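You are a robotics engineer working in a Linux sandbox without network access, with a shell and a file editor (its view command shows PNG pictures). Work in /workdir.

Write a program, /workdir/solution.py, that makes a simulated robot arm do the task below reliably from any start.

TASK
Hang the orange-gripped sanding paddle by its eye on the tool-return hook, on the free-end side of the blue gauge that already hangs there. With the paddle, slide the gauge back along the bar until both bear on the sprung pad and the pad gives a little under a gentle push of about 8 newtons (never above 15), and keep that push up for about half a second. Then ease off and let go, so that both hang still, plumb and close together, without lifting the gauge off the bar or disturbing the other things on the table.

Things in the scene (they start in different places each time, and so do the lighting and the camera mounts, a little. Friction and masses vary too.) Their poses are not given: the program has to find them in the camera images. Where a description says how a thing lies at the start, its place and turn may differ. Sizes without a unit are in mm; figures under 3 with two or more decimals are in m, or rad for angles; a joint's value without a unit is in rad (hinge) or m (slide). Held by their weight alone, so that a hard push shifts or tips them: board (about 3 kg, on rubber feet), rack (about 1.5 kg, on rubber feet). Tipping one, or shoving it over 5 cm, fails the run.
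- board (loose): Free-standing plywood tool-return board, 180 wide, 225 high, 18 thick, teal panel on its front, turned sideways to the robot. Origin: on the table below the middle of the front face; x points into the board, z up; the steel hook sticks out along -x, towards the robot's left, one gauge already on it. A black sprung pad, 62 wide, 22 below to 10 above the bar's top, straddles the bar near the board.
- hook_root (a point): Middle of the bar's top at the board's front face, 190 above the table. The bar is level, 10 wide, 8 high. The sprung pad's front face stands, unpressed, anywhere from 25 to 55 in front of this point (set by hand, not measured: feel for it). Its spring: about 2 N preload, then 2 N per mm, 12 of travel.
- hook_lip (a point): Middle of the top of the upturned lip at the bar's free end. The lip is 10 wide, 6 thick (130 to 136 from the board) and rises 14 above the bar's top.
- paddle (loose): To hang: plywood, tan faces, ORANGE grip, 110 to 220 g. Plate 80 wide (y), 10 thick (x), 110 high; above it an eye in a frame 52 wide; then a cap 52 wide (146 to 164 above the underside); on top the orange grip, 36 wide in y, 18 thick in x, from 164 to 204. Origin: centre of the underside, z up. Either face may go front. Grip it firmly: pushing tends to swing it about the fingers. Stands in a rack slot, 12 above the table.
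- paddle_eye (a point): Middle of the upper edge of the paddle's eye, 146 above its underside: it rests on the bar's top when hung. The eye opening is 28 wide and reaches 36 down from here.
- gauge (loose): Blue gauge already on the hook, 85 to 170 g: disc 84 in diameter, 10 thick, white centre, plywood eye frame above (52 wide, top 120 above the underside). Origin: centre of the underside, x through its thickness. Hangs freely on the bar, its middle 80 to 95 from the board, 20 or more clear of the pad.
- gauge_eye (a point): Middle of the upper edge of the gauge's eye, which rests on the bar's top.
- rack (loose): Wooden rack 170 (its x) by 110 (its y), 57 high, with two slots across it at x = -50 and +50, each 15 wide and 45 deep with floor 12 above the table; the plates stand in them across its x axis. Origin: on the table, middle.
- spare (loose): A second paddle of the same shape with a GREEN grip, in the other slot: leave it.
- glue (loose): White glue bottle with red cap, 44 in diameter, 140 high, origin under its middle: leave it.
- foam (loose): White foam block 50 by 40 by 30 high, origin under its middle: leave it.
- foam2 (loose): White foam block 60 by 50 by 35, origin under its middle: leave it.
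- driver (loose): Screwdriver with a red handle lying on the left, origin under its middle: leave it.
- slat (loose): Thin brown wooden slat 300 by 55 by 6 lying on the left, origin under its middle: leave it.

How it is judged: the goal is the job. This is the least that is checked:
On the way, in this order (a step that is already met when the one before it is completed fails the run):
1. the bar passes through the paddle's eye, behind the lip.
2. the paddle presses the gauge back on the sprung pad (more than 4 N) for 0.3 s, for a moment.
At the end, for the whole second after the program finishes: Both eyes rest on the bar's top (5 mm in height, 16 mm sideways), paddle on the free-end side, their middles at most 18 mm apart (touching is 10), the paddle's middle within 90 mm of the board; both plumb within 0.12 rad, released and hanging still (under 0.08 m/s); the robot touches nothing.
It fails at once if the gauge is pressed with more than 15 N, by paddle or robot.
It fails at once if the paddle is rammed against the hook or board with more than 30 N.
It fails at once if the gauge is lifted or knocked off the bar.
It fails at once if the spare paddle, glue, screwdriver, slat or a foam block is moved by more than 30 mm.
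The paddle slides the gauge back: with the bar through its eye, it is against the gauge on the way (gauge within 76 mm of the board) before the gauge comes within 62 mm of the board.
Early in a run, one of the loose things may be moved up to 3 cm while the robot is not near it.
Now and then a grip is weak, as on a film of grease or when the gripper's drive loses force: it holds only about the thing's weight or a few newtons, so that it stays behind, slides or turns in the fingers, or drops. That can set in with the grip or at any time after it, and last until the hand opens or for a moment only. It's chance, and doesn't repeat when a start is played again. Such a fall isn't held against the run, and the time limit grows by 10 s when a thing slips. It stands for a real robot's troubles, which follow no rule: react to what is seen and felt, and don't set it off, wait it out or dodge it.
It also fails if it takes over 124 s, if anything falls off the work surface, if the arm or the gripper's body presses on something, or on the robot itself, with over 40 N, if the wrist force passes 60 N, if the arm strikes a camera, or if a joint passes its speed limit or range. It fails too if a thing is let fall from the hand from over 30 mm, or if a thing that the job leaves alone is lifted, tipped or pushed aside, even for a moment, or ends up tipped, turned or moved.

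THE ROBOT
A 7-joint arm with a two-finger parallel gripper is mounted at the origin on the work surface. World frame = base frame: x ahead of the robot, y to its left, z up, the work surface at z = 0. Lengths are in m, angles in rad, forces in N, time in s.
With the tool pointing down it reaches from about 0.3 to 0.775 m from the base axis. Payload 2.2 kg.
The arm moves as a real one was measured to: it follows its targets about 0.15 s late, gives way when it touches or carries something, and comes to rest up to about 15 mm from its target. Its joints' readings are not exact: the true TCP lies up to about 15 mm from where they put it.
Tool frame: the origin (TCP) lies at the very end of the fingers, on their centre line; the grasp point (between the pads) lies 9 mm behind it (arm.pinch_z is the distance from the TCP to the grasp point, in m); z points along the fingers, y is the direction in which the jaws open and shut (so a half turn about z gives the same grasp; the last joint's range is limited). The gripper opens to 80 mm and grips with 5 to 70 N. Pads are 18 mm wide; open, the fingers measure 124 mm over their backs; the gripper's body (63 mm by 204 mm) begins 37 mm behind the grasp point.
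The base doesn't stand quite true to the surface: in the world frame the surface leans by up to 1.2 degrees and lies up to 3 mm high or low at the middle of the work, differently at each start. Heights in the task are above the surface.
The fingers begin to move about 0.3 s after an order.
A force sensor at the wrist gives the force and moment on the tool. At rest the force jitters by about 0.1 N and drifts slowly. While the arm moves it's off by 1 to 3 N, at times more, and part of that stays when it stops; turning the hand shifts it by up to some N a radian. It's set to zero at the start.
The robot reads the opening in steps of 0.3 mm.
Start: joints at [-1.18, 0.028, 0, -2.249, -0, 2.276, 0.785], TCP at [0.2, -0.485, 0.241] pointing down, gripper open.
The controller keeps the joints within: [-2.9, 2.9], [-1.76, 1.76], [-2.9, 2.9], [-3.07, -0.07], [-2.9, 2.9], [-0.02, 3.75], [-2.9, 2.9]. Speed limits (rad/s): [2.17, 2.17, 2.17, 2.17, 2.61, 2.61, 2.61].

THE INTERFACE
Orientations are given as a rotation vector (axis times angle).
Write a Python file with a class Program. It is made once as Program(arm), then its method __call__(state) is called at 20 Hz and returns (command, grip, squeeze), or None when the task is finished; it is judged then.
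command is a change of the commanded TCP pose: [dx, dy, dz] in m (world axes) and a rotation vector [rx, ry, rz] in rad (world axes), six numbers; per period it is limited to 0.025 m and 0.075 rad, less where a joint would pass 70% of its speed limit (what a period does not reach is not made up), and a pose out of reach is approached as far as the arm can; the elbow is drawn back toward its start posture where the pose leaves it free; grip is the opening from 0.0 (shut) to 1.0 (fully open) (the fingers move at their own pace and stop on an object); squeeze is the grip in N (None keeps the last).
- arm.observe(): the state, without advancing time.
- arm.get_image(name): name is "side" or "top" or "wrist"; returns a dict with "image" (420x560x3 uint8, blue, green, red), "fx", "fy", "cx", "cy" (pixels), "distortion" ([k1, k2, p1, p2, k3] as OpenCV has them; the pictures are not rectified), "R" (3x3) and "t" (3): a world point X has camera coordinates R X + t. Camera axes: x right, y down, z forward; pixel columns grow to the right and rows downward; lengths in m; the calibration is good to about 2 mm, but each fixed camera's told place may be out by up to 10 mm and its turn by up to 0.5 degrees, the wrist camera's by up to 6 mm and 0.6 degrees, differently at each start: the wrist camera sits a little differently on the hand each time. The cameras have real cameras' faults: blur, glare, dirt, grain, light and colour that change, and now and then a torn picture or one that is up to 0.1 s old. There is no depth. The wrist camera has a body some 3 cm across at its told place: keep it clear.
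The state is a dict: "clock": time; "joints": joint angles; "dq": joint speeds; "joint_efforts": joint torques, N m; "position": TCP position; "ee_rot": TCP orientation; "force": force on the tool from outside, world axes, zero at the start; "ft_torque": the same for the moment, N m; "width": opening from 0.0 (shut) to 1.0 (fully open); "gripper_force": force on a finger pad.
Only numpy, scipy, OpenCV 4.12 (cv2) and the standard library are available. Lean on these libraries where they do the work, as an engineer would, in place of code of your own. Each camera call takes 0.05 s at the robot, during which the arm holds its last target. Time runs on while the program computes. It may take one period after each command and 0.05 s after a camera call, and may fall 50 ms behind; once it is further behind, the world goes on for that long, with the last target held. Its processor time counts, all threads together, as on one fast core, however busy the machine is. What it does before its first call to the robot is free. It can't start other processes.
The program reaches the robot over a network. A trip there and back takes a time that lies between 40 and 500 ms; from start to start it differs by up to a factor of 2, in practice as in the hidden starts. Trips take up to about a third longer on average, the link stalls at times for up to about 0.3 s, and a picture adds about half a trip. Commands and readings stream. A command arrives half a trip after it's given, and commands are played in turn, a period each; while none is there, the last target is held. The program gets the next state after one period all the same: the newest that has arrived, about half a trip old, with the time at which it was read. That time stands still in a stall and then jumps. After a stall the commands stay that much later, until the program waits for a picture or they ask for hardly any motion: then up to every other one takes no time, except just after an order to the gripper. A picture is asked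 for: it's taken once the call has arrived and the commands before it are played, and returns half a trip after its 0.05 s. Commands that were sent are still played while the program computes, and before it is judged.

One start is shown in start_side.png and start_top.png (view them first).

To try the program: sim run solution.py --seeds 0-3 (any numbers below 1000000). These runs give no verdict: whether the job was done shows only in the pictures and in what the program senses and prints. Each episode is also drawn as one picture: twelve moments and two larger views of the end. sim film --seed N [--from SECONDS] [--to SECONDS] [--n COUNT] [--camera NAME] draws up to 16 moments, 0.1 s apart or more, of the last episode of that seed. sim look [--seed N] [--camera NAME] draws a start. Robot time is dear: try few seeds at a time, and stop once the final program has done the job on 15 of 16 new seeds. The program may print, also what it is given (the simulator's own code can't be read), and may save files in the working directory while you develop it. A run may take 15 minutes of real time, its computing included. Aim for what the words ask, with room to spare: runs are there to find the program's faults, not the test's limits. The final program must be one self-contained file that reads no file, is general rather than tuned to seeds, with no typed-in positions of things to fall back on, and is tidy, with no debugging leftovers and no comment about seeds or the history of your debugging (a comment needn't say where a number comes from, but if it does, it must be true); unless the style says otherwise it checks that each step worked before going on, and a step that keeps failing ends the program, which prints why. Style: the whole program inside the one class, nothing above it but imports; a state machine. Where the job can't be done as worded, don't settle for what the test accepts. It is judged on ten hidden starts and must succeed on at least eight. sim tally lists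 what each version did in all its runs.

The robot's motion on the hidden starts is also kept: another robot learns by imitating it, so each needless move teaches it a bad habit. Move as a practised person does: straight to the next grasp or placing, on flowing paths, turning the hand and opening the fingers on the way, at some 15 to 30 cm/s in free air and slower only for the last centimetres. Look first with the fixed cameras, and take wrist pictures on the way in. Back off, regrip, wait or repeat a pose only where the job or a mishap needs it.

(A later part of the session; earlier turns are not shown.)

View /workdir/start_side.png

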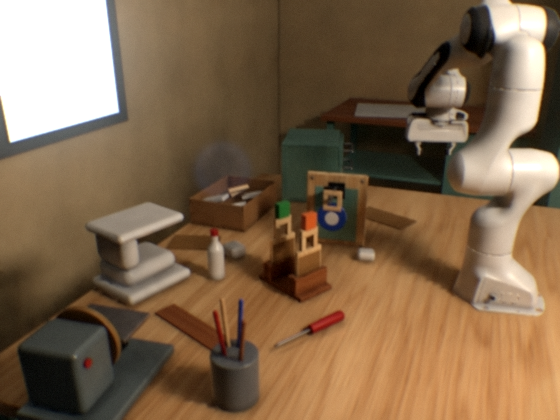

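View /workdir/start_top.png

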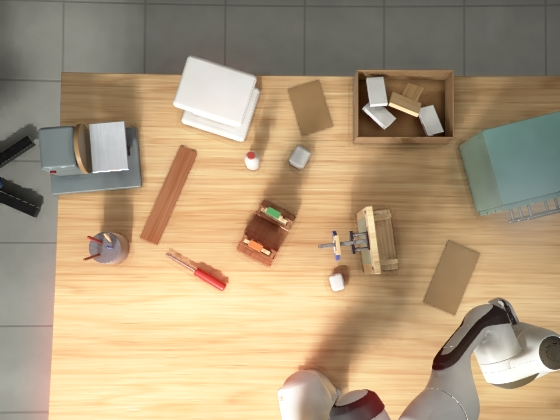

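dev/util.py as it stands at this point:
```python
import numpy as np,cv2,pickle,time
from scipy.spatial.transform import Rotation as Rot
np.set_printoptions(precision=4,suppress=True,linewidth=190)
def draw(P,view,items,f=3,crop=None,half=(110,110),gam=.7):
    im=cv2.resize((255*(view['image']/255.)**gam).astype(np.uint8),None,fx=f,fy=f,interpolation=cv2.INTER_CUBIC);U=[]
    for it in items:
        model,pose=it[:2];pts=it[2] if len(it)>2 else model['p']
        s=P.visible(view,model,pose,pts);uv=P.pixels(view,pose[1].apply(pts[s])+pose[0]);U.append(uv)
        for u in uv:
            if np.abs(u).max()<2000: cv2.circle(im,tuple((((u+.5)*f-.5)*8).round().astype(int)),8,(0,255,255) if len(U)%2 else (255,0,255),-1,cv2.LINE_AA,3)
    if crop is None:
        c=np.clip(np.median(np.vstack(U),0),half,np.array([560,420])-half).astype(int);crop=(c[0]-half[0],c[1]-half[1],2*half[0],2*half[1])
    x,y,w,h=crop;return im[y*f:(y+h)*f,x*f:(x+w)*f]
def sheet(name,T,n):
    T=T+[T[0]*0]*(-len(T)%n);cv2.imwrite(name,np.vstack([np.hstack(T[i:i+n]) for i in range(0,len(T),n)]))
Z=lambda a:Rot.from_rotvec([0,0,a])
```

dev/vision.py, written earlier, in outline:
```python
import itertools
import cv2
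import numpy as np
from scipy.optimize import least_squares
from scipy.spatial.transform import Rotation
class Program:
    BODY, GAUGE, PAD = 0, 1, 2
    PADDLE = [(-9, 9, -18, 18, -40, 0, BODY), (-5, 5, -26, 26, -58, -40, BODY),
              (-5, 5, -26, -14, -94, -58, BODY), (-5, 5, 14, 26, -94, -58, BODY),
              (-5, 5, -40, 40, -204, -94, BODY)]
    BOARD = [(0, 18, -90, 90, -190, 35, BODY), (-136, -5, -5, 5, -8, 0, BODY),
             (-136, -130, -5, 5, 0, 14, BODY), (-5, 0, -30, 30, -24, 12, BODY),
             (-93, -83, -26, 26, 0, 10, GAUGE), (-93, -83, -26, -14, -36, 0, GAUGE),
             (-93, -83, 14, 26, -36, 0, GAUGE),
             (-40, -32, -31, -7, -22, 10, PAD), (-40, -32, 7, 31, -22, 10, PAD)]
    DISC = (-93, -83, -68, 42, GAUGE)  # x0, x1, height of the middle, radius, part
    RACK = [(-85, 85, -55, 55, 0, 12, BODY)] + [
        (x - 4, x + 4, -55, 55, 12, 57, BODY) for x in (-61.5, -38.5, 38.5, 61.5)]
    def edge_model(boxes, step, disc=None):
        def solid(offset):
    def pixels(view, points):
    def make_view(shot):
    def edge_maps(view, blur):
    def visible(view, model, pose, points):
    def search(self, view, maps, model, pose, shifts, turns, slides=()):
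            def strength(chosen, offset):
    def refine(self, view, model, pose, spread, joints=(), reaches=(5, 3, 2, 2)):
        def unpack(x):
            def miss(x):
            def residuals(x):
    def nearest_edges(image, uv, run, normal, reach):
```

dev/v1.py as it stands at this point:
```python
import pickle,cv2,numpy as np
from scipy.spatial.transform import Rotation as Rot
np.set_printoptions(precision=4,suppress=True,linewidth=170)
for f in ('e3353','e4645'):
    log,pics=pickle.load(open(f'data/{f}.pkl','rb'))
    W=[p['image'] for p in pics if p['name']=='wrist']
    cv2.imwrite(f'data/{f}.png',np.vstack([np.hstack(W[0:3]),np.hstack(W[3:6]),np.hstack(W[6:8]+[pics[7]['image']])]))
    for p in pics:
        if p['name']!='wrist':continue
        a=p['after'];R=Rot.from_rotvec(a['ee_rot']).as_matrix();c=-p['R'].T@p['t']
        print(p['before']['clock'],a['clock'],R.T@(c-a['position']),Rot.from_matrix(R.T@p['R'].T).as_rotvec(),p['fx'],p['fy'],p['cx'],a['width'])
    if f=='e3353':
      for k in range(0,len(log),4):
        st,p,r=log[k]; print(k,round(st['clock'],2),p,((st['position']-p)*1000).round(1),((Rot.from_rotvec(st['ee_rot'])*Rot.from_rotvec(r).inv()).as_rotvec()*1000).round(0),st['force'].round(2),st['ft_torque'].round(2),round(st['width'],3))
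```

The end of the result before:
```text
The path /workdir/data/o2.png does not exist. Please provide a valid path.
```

```bash
cd /workdir; python3 - <<'E'
s=open('dev/vision.py').read()
a=s.index("    RACK = ");b=s.index("    # -----")
s=s[:a]+'''    RACK = [(-85, 85, -55, 55, 0, 12, BODY),
            (-65.5, -57.5, -55, 55, 12, 57, BODY), (-42.5, -34.5, -55, 55, 12, 57, BODY),
            (34.5, 42.5, -55, 55, 12, 57, BODY), (57.5, 65.5, -55, 55, 12, 57, BODY)]

'''+s[b:]
open('dev/vision.py','w').write(s)
E
OMP_NUM_THREADS=1 python3 dev/t1.py
```

View /workdir/data/o1.png

View /workdir/data/o2.png

```text
0.5 [0.521 0.185 0.216] 0.81 [0.5213 0.1847 0.2213] [-0.0019 -0.0141 -0.2037] [0.187  0.018  0.0174]
  rack 0.6322869955156951 [0.5761 0.1723 0.0072]
0.51 [0.521 0.185 0.216] 0.74 [0.5204 0.1851 0.2216] [-0.002  -0.0292 -0.2153] [0.1084 0.0173 0.0228]
  rack 0.6339285714285714 [0.5763 0.1726 0.0075]
0.51 [0.524 0.185 0.226] 0.76 [0.5202 0.1862 0.2223] [ 0.0013 -0.0346 -0.2166] [0.0535 0.0204 0.0192]
  rack 0.5299145299145299 [0.5766 0.1765 0.0147]
0.2 [ 0.565 -0.168  0.18 ] 0.42 [ 0.5665 -0.1672  0.1876] lip [ 0.5227 -0.0416  0.1859] [-0.0021 -0.0128 -1.235 ] [ 0.0056 -0.0153  0.0002 -0.0101] [0.0536 0.0582 0.0288]
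0.31 [ 0.568 -0.171  0.18 ] 0.64 [ 0.569  -0.1719  0.1871] lip [ 0.5255 -0.0462  0.1866] [-0.0083 -0.0037 -1.2381] [-0.0017 -0.0001  0.002   0.0119] [0.049  0.055  0.0284]
0.32 [ 0.574 -0.177  0.2  ] 0.75 [ 0.5738 -0.1764  0.1991] lip [ 0.5294 -0.0511  0.1978] [ 0.0143 -0.0091 -1.2301] [-0.0074 -0.0085 -0.0003 -0.0077] [0.0496 0.0578 0.0359]
0.44 [ 0.571 -0.174  0.19 ] 0.86 [ 0.5725 -0.1755  0.1944] lip [ 0.5285 -0.05    0.1929] [ 0.0133 -0.0114 -1.2338] [-0.0076 -0.0076  0.0002 -0.0084] [0.0501 0.0586 0.0281]
0.45 [0.493 0.262 0.226] 0.8 [0.4935 0.2624 0.2253] [-0.0029 -0.0243  0.1792] [0.0715 0.018  0.0195]
  rack 0.5814977973568282 [0.5482 0.2717 0.0111]
0.45 [0.493 0.262 0.226] 0.86 [0.493  0.2621 0.2246] [ 0.0029 -0.0292  0.177 ] [0.0369 0.0193 0.0194]
  rack 0.5594713656387665 [0.5492 0.2724 0.0135]
0.45 [0.496 0.265 0.226] 0.86 [0.4935 0.2639 0.2266] [ 0.002  -0.0242  0.1778] [0.0445 0.0211 0.018 ]
  rack 0.5889830508474576 [0.547  0.2738 0.0132]
0.21 [ 0.5707 -0.131   0.18  ] 0.89 [ 0.5732 -0.1313  0.1975] lip [ 0.5303 -0.0054  0.1973] [ 0.0179 -0.0014 -1.2423] [ 0.0027 -0.0176  0.0005 -0.0046] [0.0463 0.0594 0.0297]
0.25 [ 0.5737 -0.134   0.19  ] 0.79 [ 0.5743 -0.1331  0.1979] lip [ 0.5318 -0.0071  0.1976] [ 0.007  -0.0021 -1.2457] [-0.0003 -0.0028  0.0004 -0.0016] [0.0486 0.0553 0.0345]
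0.35 [ 0.5737 -0.134   0.18  ] 0.6 [ 0.5725 -0.1326  0.1924] lip [ 0.5307 -0.0063  0.1916] [ 0.0156 -0.0061 -1.2506] [-0.0011  0.0147  0.0013  0.0095] [0.055  0.0581 0.0516]
0.44 [ 0.5737 -0.134   0.19  ] 0.84 [ 0.5733 -0.1337  0.1954] lip [ 0.5312 -0.0076  0.1963] [ 0.0064  0.0065 -1.2484] [-0.001   0.0127  0.0018 -0.003 ] [0.0545 0.06   0.0349]
```

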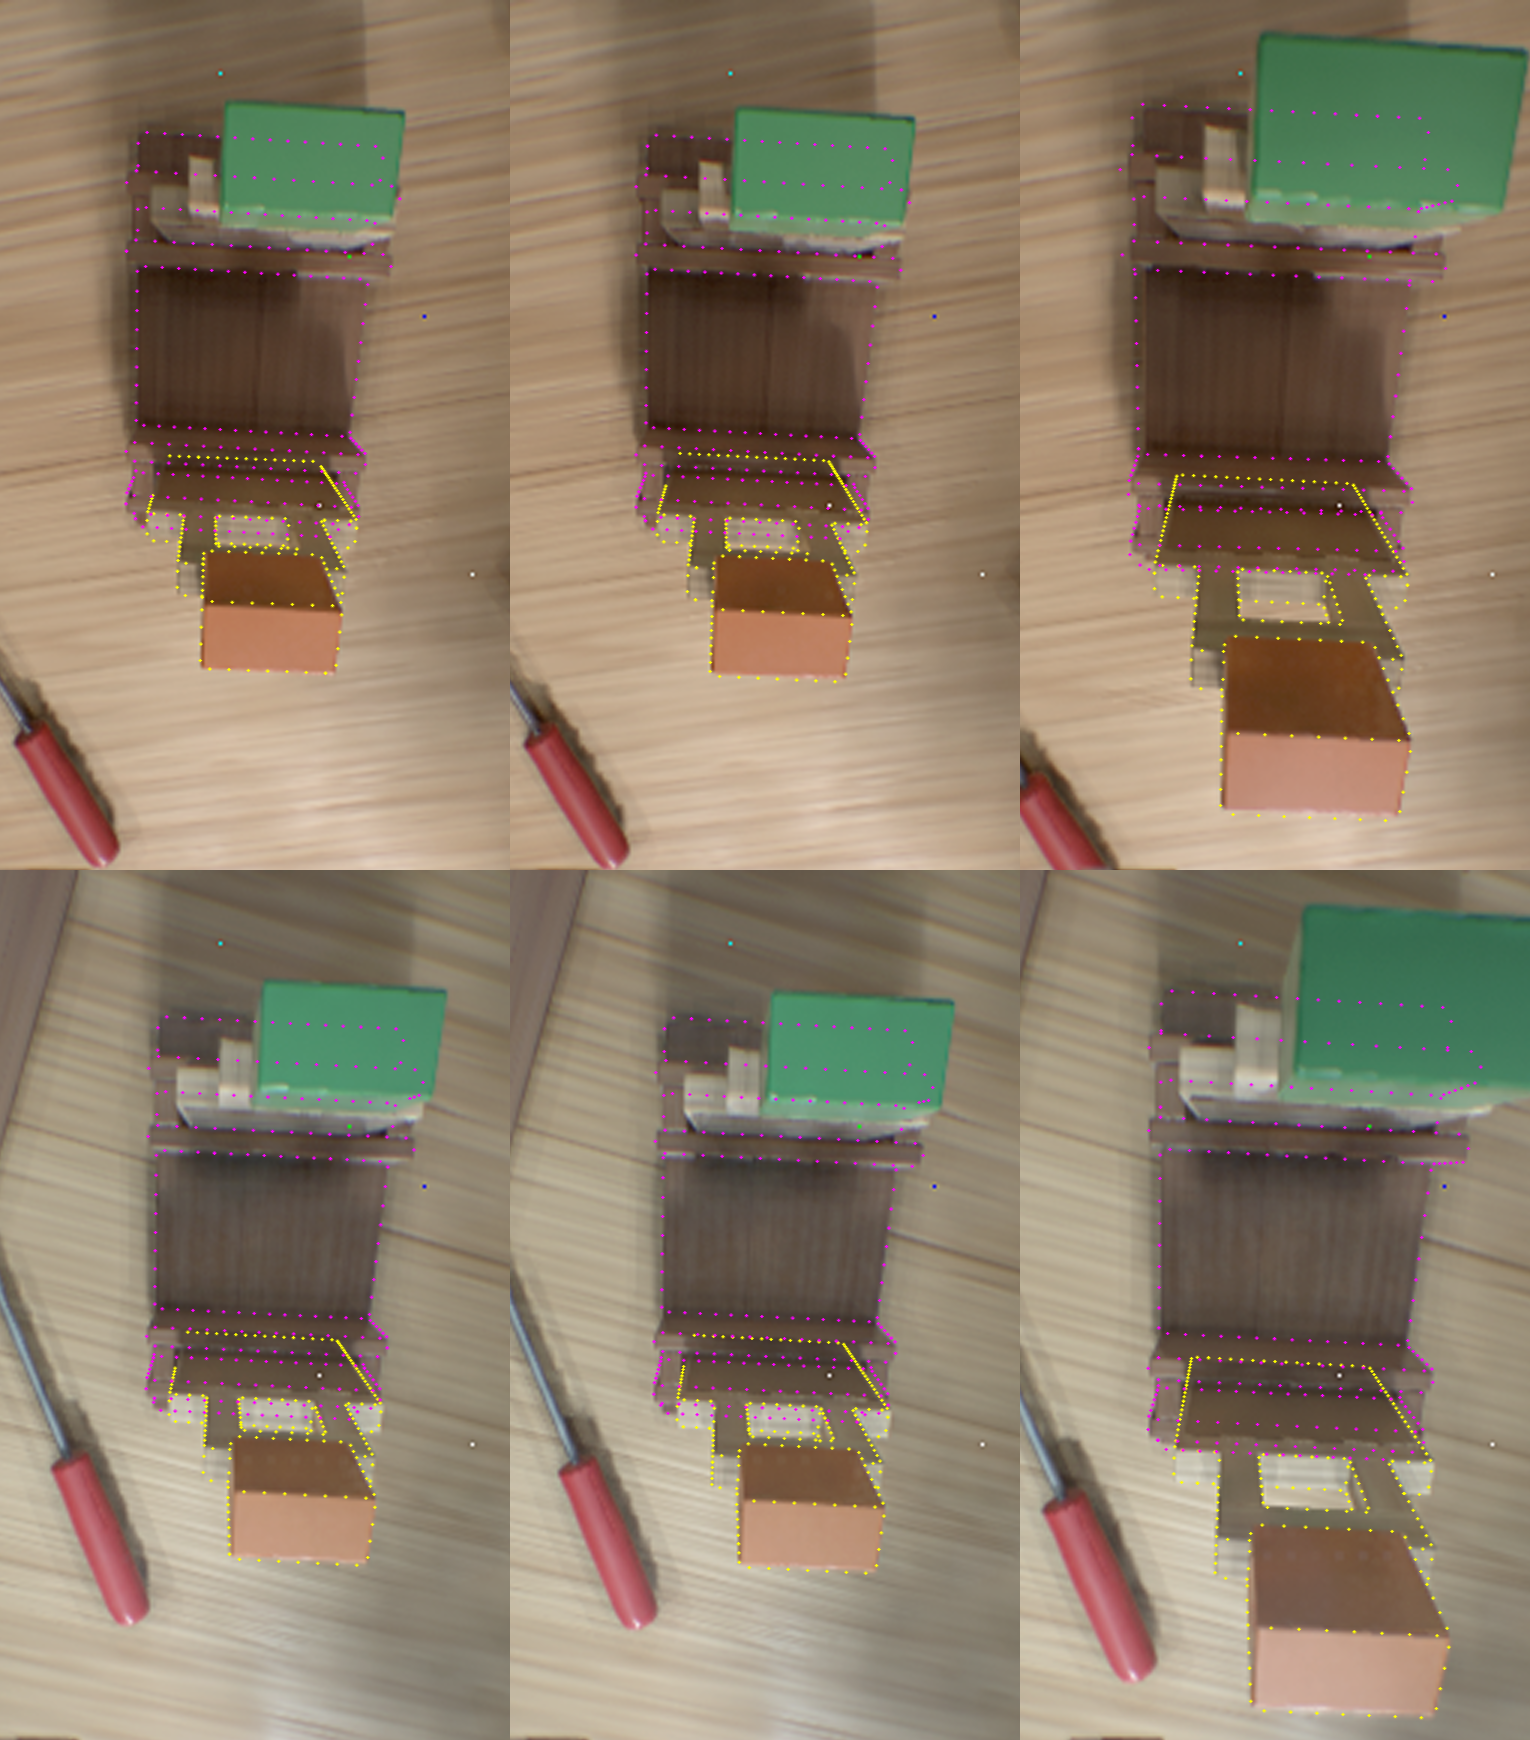

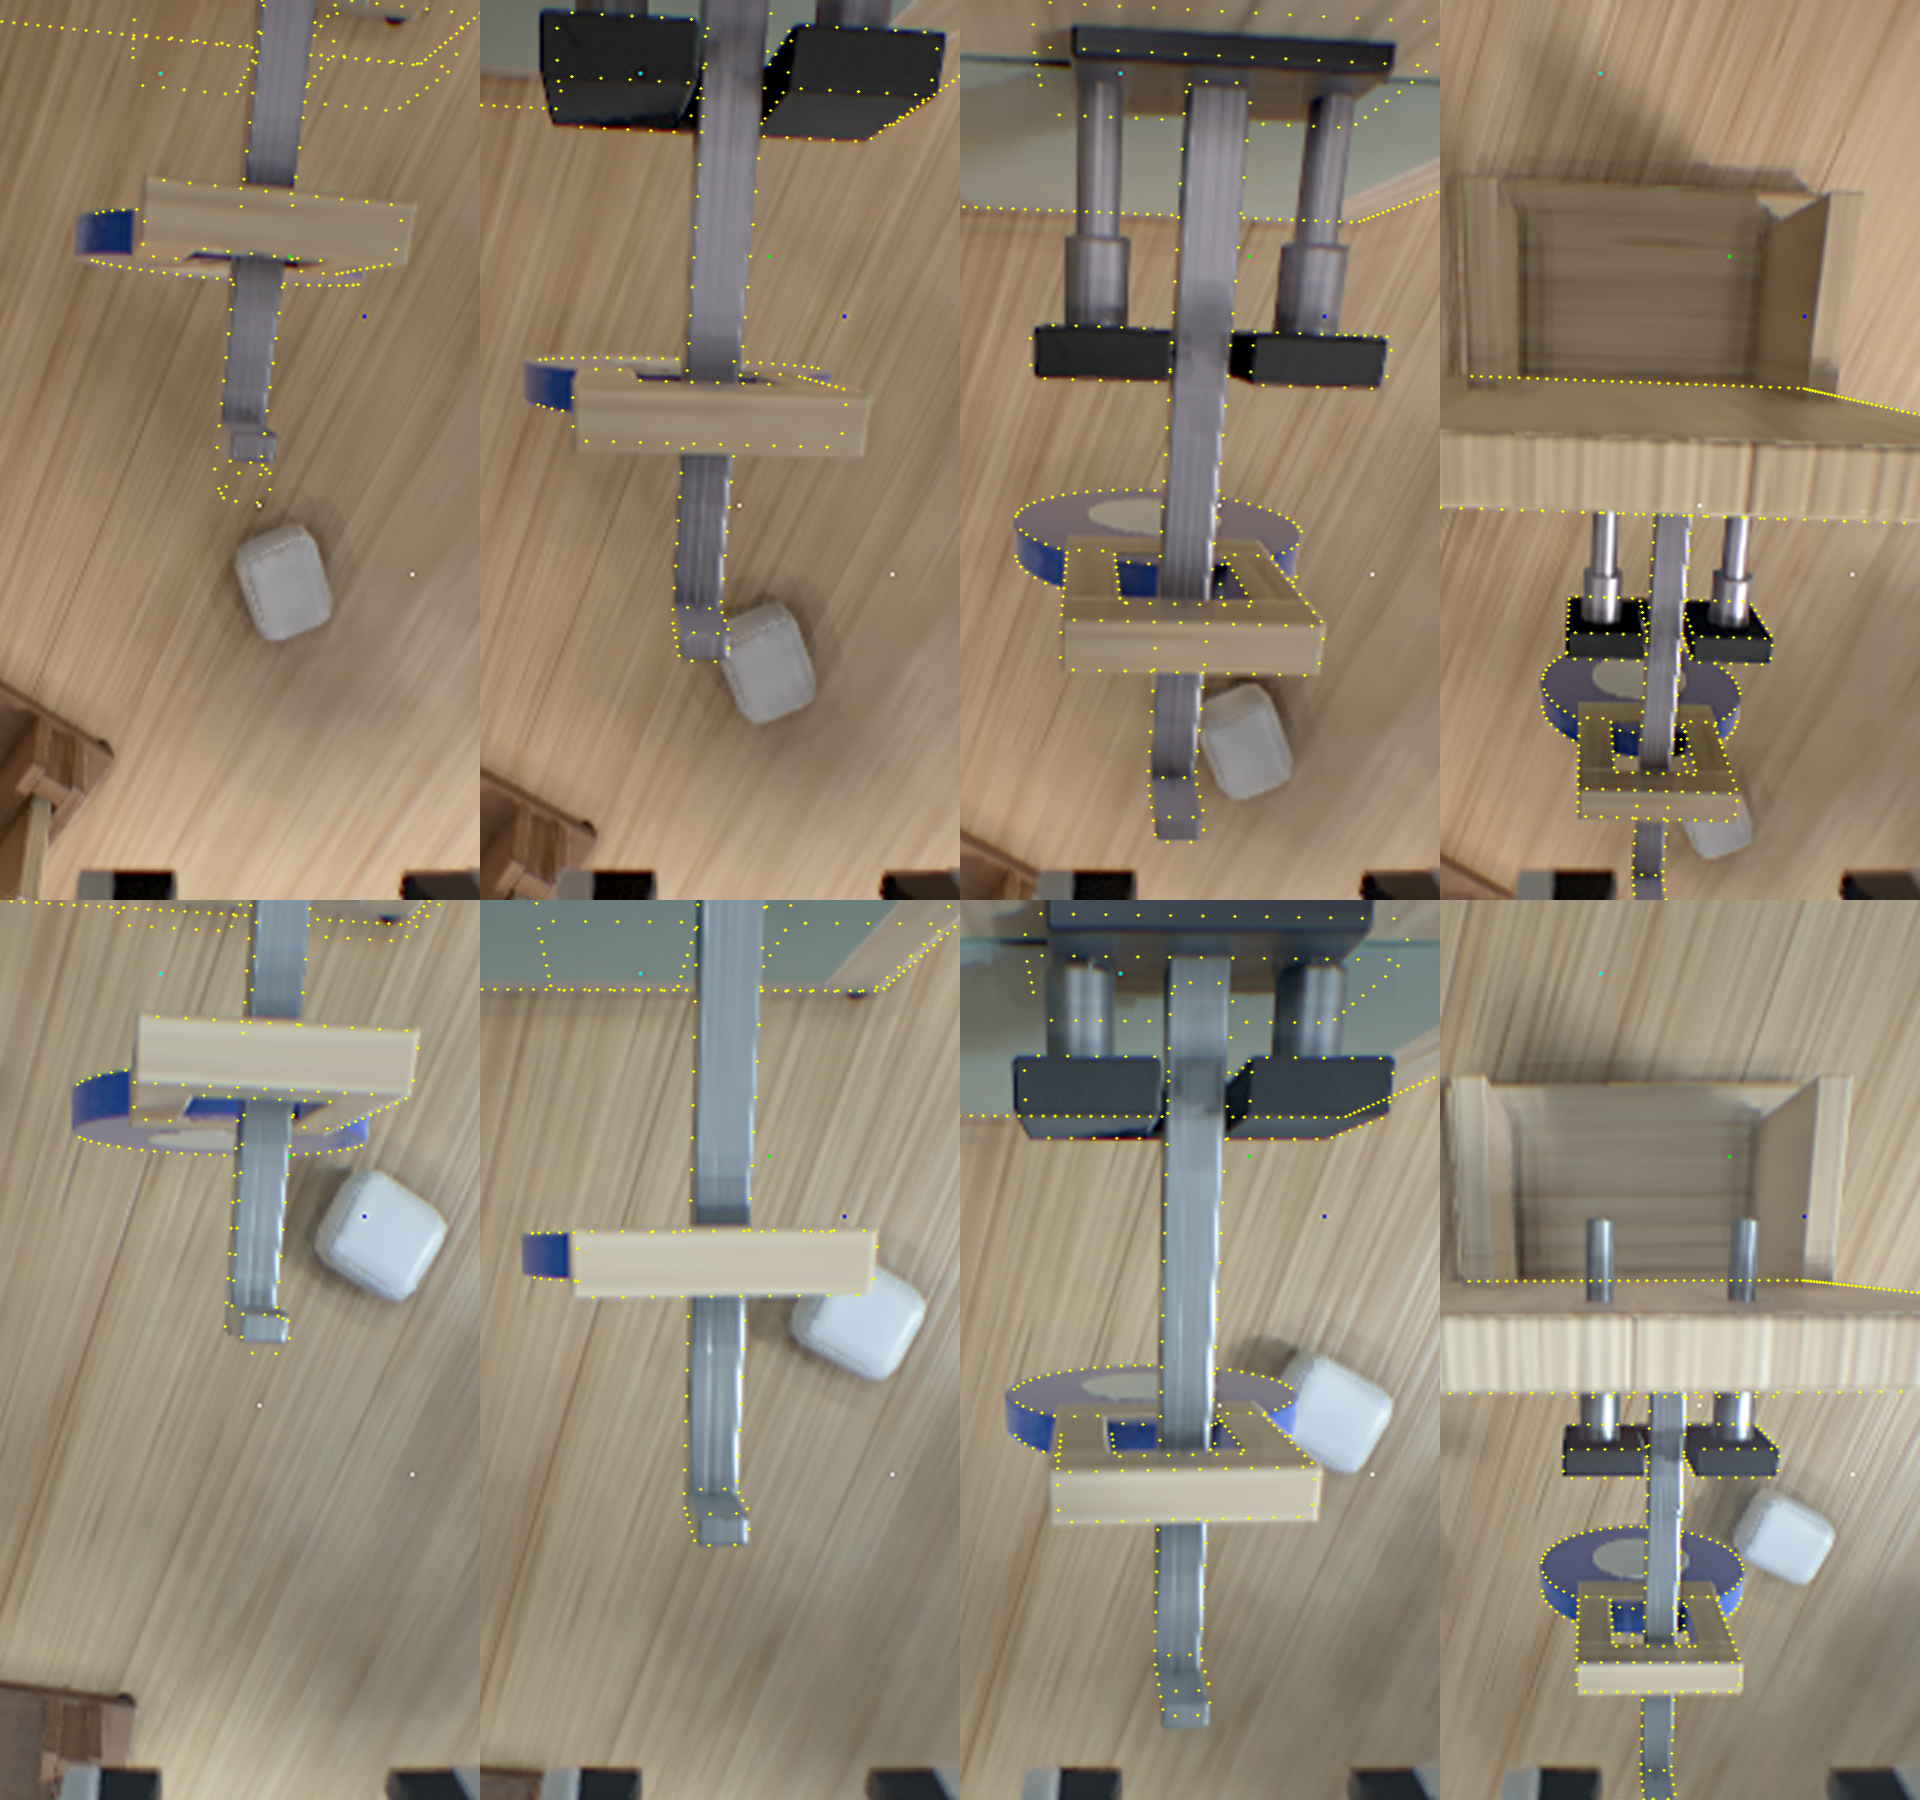

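```bash
cd /workdir; cat > dev/t2.py <<'E'
import sys;sys.path.insert(0,'dev')
from util import *
from vision import Program
P=Program()
D=dict(gt=10,gb=-40,gi=14,dz=-68,pt=8,pi=7,bw=25,bt=12,bb=-22,bx=5,gth=5,dth=5,lw=5)
def mk(d):
    g=d
    B=[(0,18,-90,90,-190,35,0),(-136,-g['bx'],-5,5,-8,0,0),(-136,-130,-g['lw'],g['lw'],0,14,0),(-g['bx'],0,-g['bw'],g['bw'],g['bb'],g['bt'],0),
      (-88-g['gth'],-88+g['gth'],-26,26,0,g['gt'],1),(-88-g['gth'],-88+g['gth'],-26,-g['gi'],g['gb'],0,1),(-88-g['gth'],-88+g['gth'],g['gi'],26,g['gb'],0,1),
      (-40,-40+g['pt'],-31,-g['pi'],-22,10,2),(-40,-40+g['pt'],g['pi'],31,-22,10,2)]
    return P.edge_model(B,4.1,(-88-g['dth'],-88+g['dth'],g['dz'],42,1))
bm=mk(D);F=[]
for k in D:
    d=dict(D);d[k]+=.001;F.append(((mk(d)['p']-bm['p'])*1e6,0,.003))
g=(bm['part']==1)[:,None];pd=(bm['part']==2)[:,None]
T2=[];print(list(D))
for f,root,yaw,sl in (('e3353',[.5725,-.1755,.195],-1.234,(-.0076,-.0076)),('e4645',[.5735,-.1337,.197],-1.248,(-.001,.0127))):
    log,pics=pickle.load(open(f'data/{f}.pkl','rb'));W=[P.make_view(p) for p in pics if p['name']=='wrist']
    for v in W[4:8]:
        J=[(g*[1,0,0],sl[0],.005),(pd*[1,0,0],sl[1],.005),(g*[0,1,0],0,.003),(g*np.cross([0,0,1],bm['p']-[-.088,0,0]),0,.03)]+F
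        q,pose2,val=P.refine(v,bm,(np.array(root),Z(yaw)),[.01,.01,.01,.015,.015,.05],J,(6,5,4,3,2,2));print(round(q,2),pose2[0],pose2[1].as_euler('xyz'),val[:4],(val[4:]*1000+list(D.values())).round(1))
        T2.append(draw(P,v,[(bm,pose2,bm['p']+sum(j[0]*a for j,a in zip(J,val)))],crop=(230,0,160,300)))
sheet('data/o2.png',T2,4)
# fingers
cam=pickle.load(open('data/g0_870.pkl','rb'));st=cam['st'];cam=cam['wrist'];w=40
fm=P.edge_model([(-8.8,8.8,w,w+7.5,-18,0,0),(-8.8,8.8,-w-7.5,-w,-18,0,0),(-8.8,8.8,w+7.5,w+11,-18,0,0),(-8.8,8.8,-w-11,-w-7.5,-18,0,0)],3)
R=Rot.from_rotvec(st['ee_rot']);T=[];O=[]
for n in range(8,28):
    cam['image']=cv2.imread(f'data/wr/s{n}.png');v=P.make_view(cam)
    sc,pose,_=P.search(v,P.edge_maps(v,1.5),fm,(st['position'],R),P.grid(.007,.001,np.arange(-.006,.007,.0015)),[0])
    q,pose,_=P.refine(v,fm,pose,[.004]*3+[.005]*3,reaches=(3,2,2));O.append(R.inv().apply(pose[0]-st['position'])*1000);print(n,round(sc,2),round(q,2),O[-1].round(1))
    T.append(draw(P,v,[(fm,pose)],crop=(180,275,290,90)))
print(np.mean(O,0),np.std(O,0));sheet('data/o1.png',T[:10],2)
E
OMP_NUM_THREADS=1 python3 dev/t2.py
```

View /workdir/data/o2.png

View /workdir/data/o1.png

```text
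['gt', 'gb', 'gi', 'dz', 'pt', 'pi', 'bw', 'bt', 'bb', 'bx', 'gth', 'dth', 'lw']
0.78 [ 0.5716 -0.1752  0.1944] [ 0.0057 -0.0155 -1.228 ] [-0.0043 -0.0076  0.0012 -0.0245] [  9.2 -39.7  15.  -67.2   8.    7.   25.   12.  -22.    5.    5.2   4.    4.9]
0.7 [ 0.5735 -0.1776  0.1965] [ 0.0151 -0.0029 -1.2315] [-0.0086 -0.0089 -0.      0.0032] [  9.5 -40.4  15.4 -66.    7.2   7.5  25.   12.  -22.    5.    5.4   3.5   3.5]
0.85 [ 0.5733 -0.1762  0.1966] [ 0.02   -0.0116 -1.2316] [-0.0068 -0.0082  0.0001  0.0002] [ 13.2 -43.5  13.7 -66.5   8.1   6.1  25.3   8.  -21.1   4.2   5.1   4.5   4.4]
0.88 [ 0.5728 -0.1754  0.1946] [ 0.0131 -0.0112 -1.2329] [-0.0065 -0.0072  0.0002  0.0001] [ 12.3 -46.9  13.8 -66.8   7.5   4.6  25.   11.9 -22.    4.7   5.2   4.6   4.7]
0.97 [ 0.5739 -0.1331  0.1988] [ 0.0155  0.0011 -1.2439] [ 0.0002  0.0127  0.0012 -0.0033] [ 11.3 -42.8  15.9 -65.1   8.    7.   25.   12.  -22.    5.    4.8   4.6   4.5]
0.93 [ 0.5743 -0.133   0.1984] [ 0.0064 -0.0028 -1.2455] [-0.      0.0127  0.0011 -0.0009] [ 11.7 -40.   14.  -69.3   8.    7.   25.   12.  -22.    5.    4.9   4.8   4.1]
0.86 [ 0.5747 -0.1341  0.1974] [ 0.0038  0.0085 -1.2456] [-0.0006  0.0121  0.0017 -0.0004] [ 13.3 -40.7  13.7 -67.1   7.4   7.4  24.4  11.8 -18.6   5.2   4.9   4.8   4.1]
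0.86 [ 0.5729 -0.1336  0.1939] [ 0.0052  0.0058 -1.248 ] [-0.0007  0.0129  0.0022 -0.0006] [ 12.8 -46.5  13.6 -66.6   7.3   6.9  25.   11.8 -22.    3.8   5.2   4.9   4.6]
8 0.38 0.31 [-2.9 -2.3 -2.4]
9 0.4 0.38 [-1.9  1.7 -0.6]
10 0.51 0.39 [-6.5 -4.   2. ]
11 0.52 0.4 [-6.9  0.8  3.1]
12 0.5 0.36 [-0.9  0.2 -3.2]
13 0.54 0.45 [-2.   3.9 -1.1]
14 0.42 0.56 [-4.6  2.7  0.4]
15 0.47 0.46 [ 1.4 -5.5 -3.4]
16 0.46 0.42 [-5.3 -0.3 -1.6]
17 0.45 0.47 [ 2.  -0.  -2.1]
18 0.36 0.45 [-5.1  1.8 -3.2]
19 0.45 0.4 [-3.5 -3.1 -0.6]
20 0.48 0.33 [-0.3  0.8 -1.8]
21 0.47 0.4 [-0.1 -0.2 -2.5]
22 0.49 0.42 [-5.3  1.4  4. ]
23 0.49 0.4 [-4.1  0.6 -5.1]
24 0.5 0.46 [ 2.3 -3.2  4.3]
25 0.5 0.47 [-4.7 -2.5  1. ]
26 0.38 0.43 [-6.4 -0.2 -0.7]
27 0.48 0.45 [-2.3  2.8  1. ]
[-2.8539 -0.2209 -0.6334] [2.7791 2.4112 2.5016]
```

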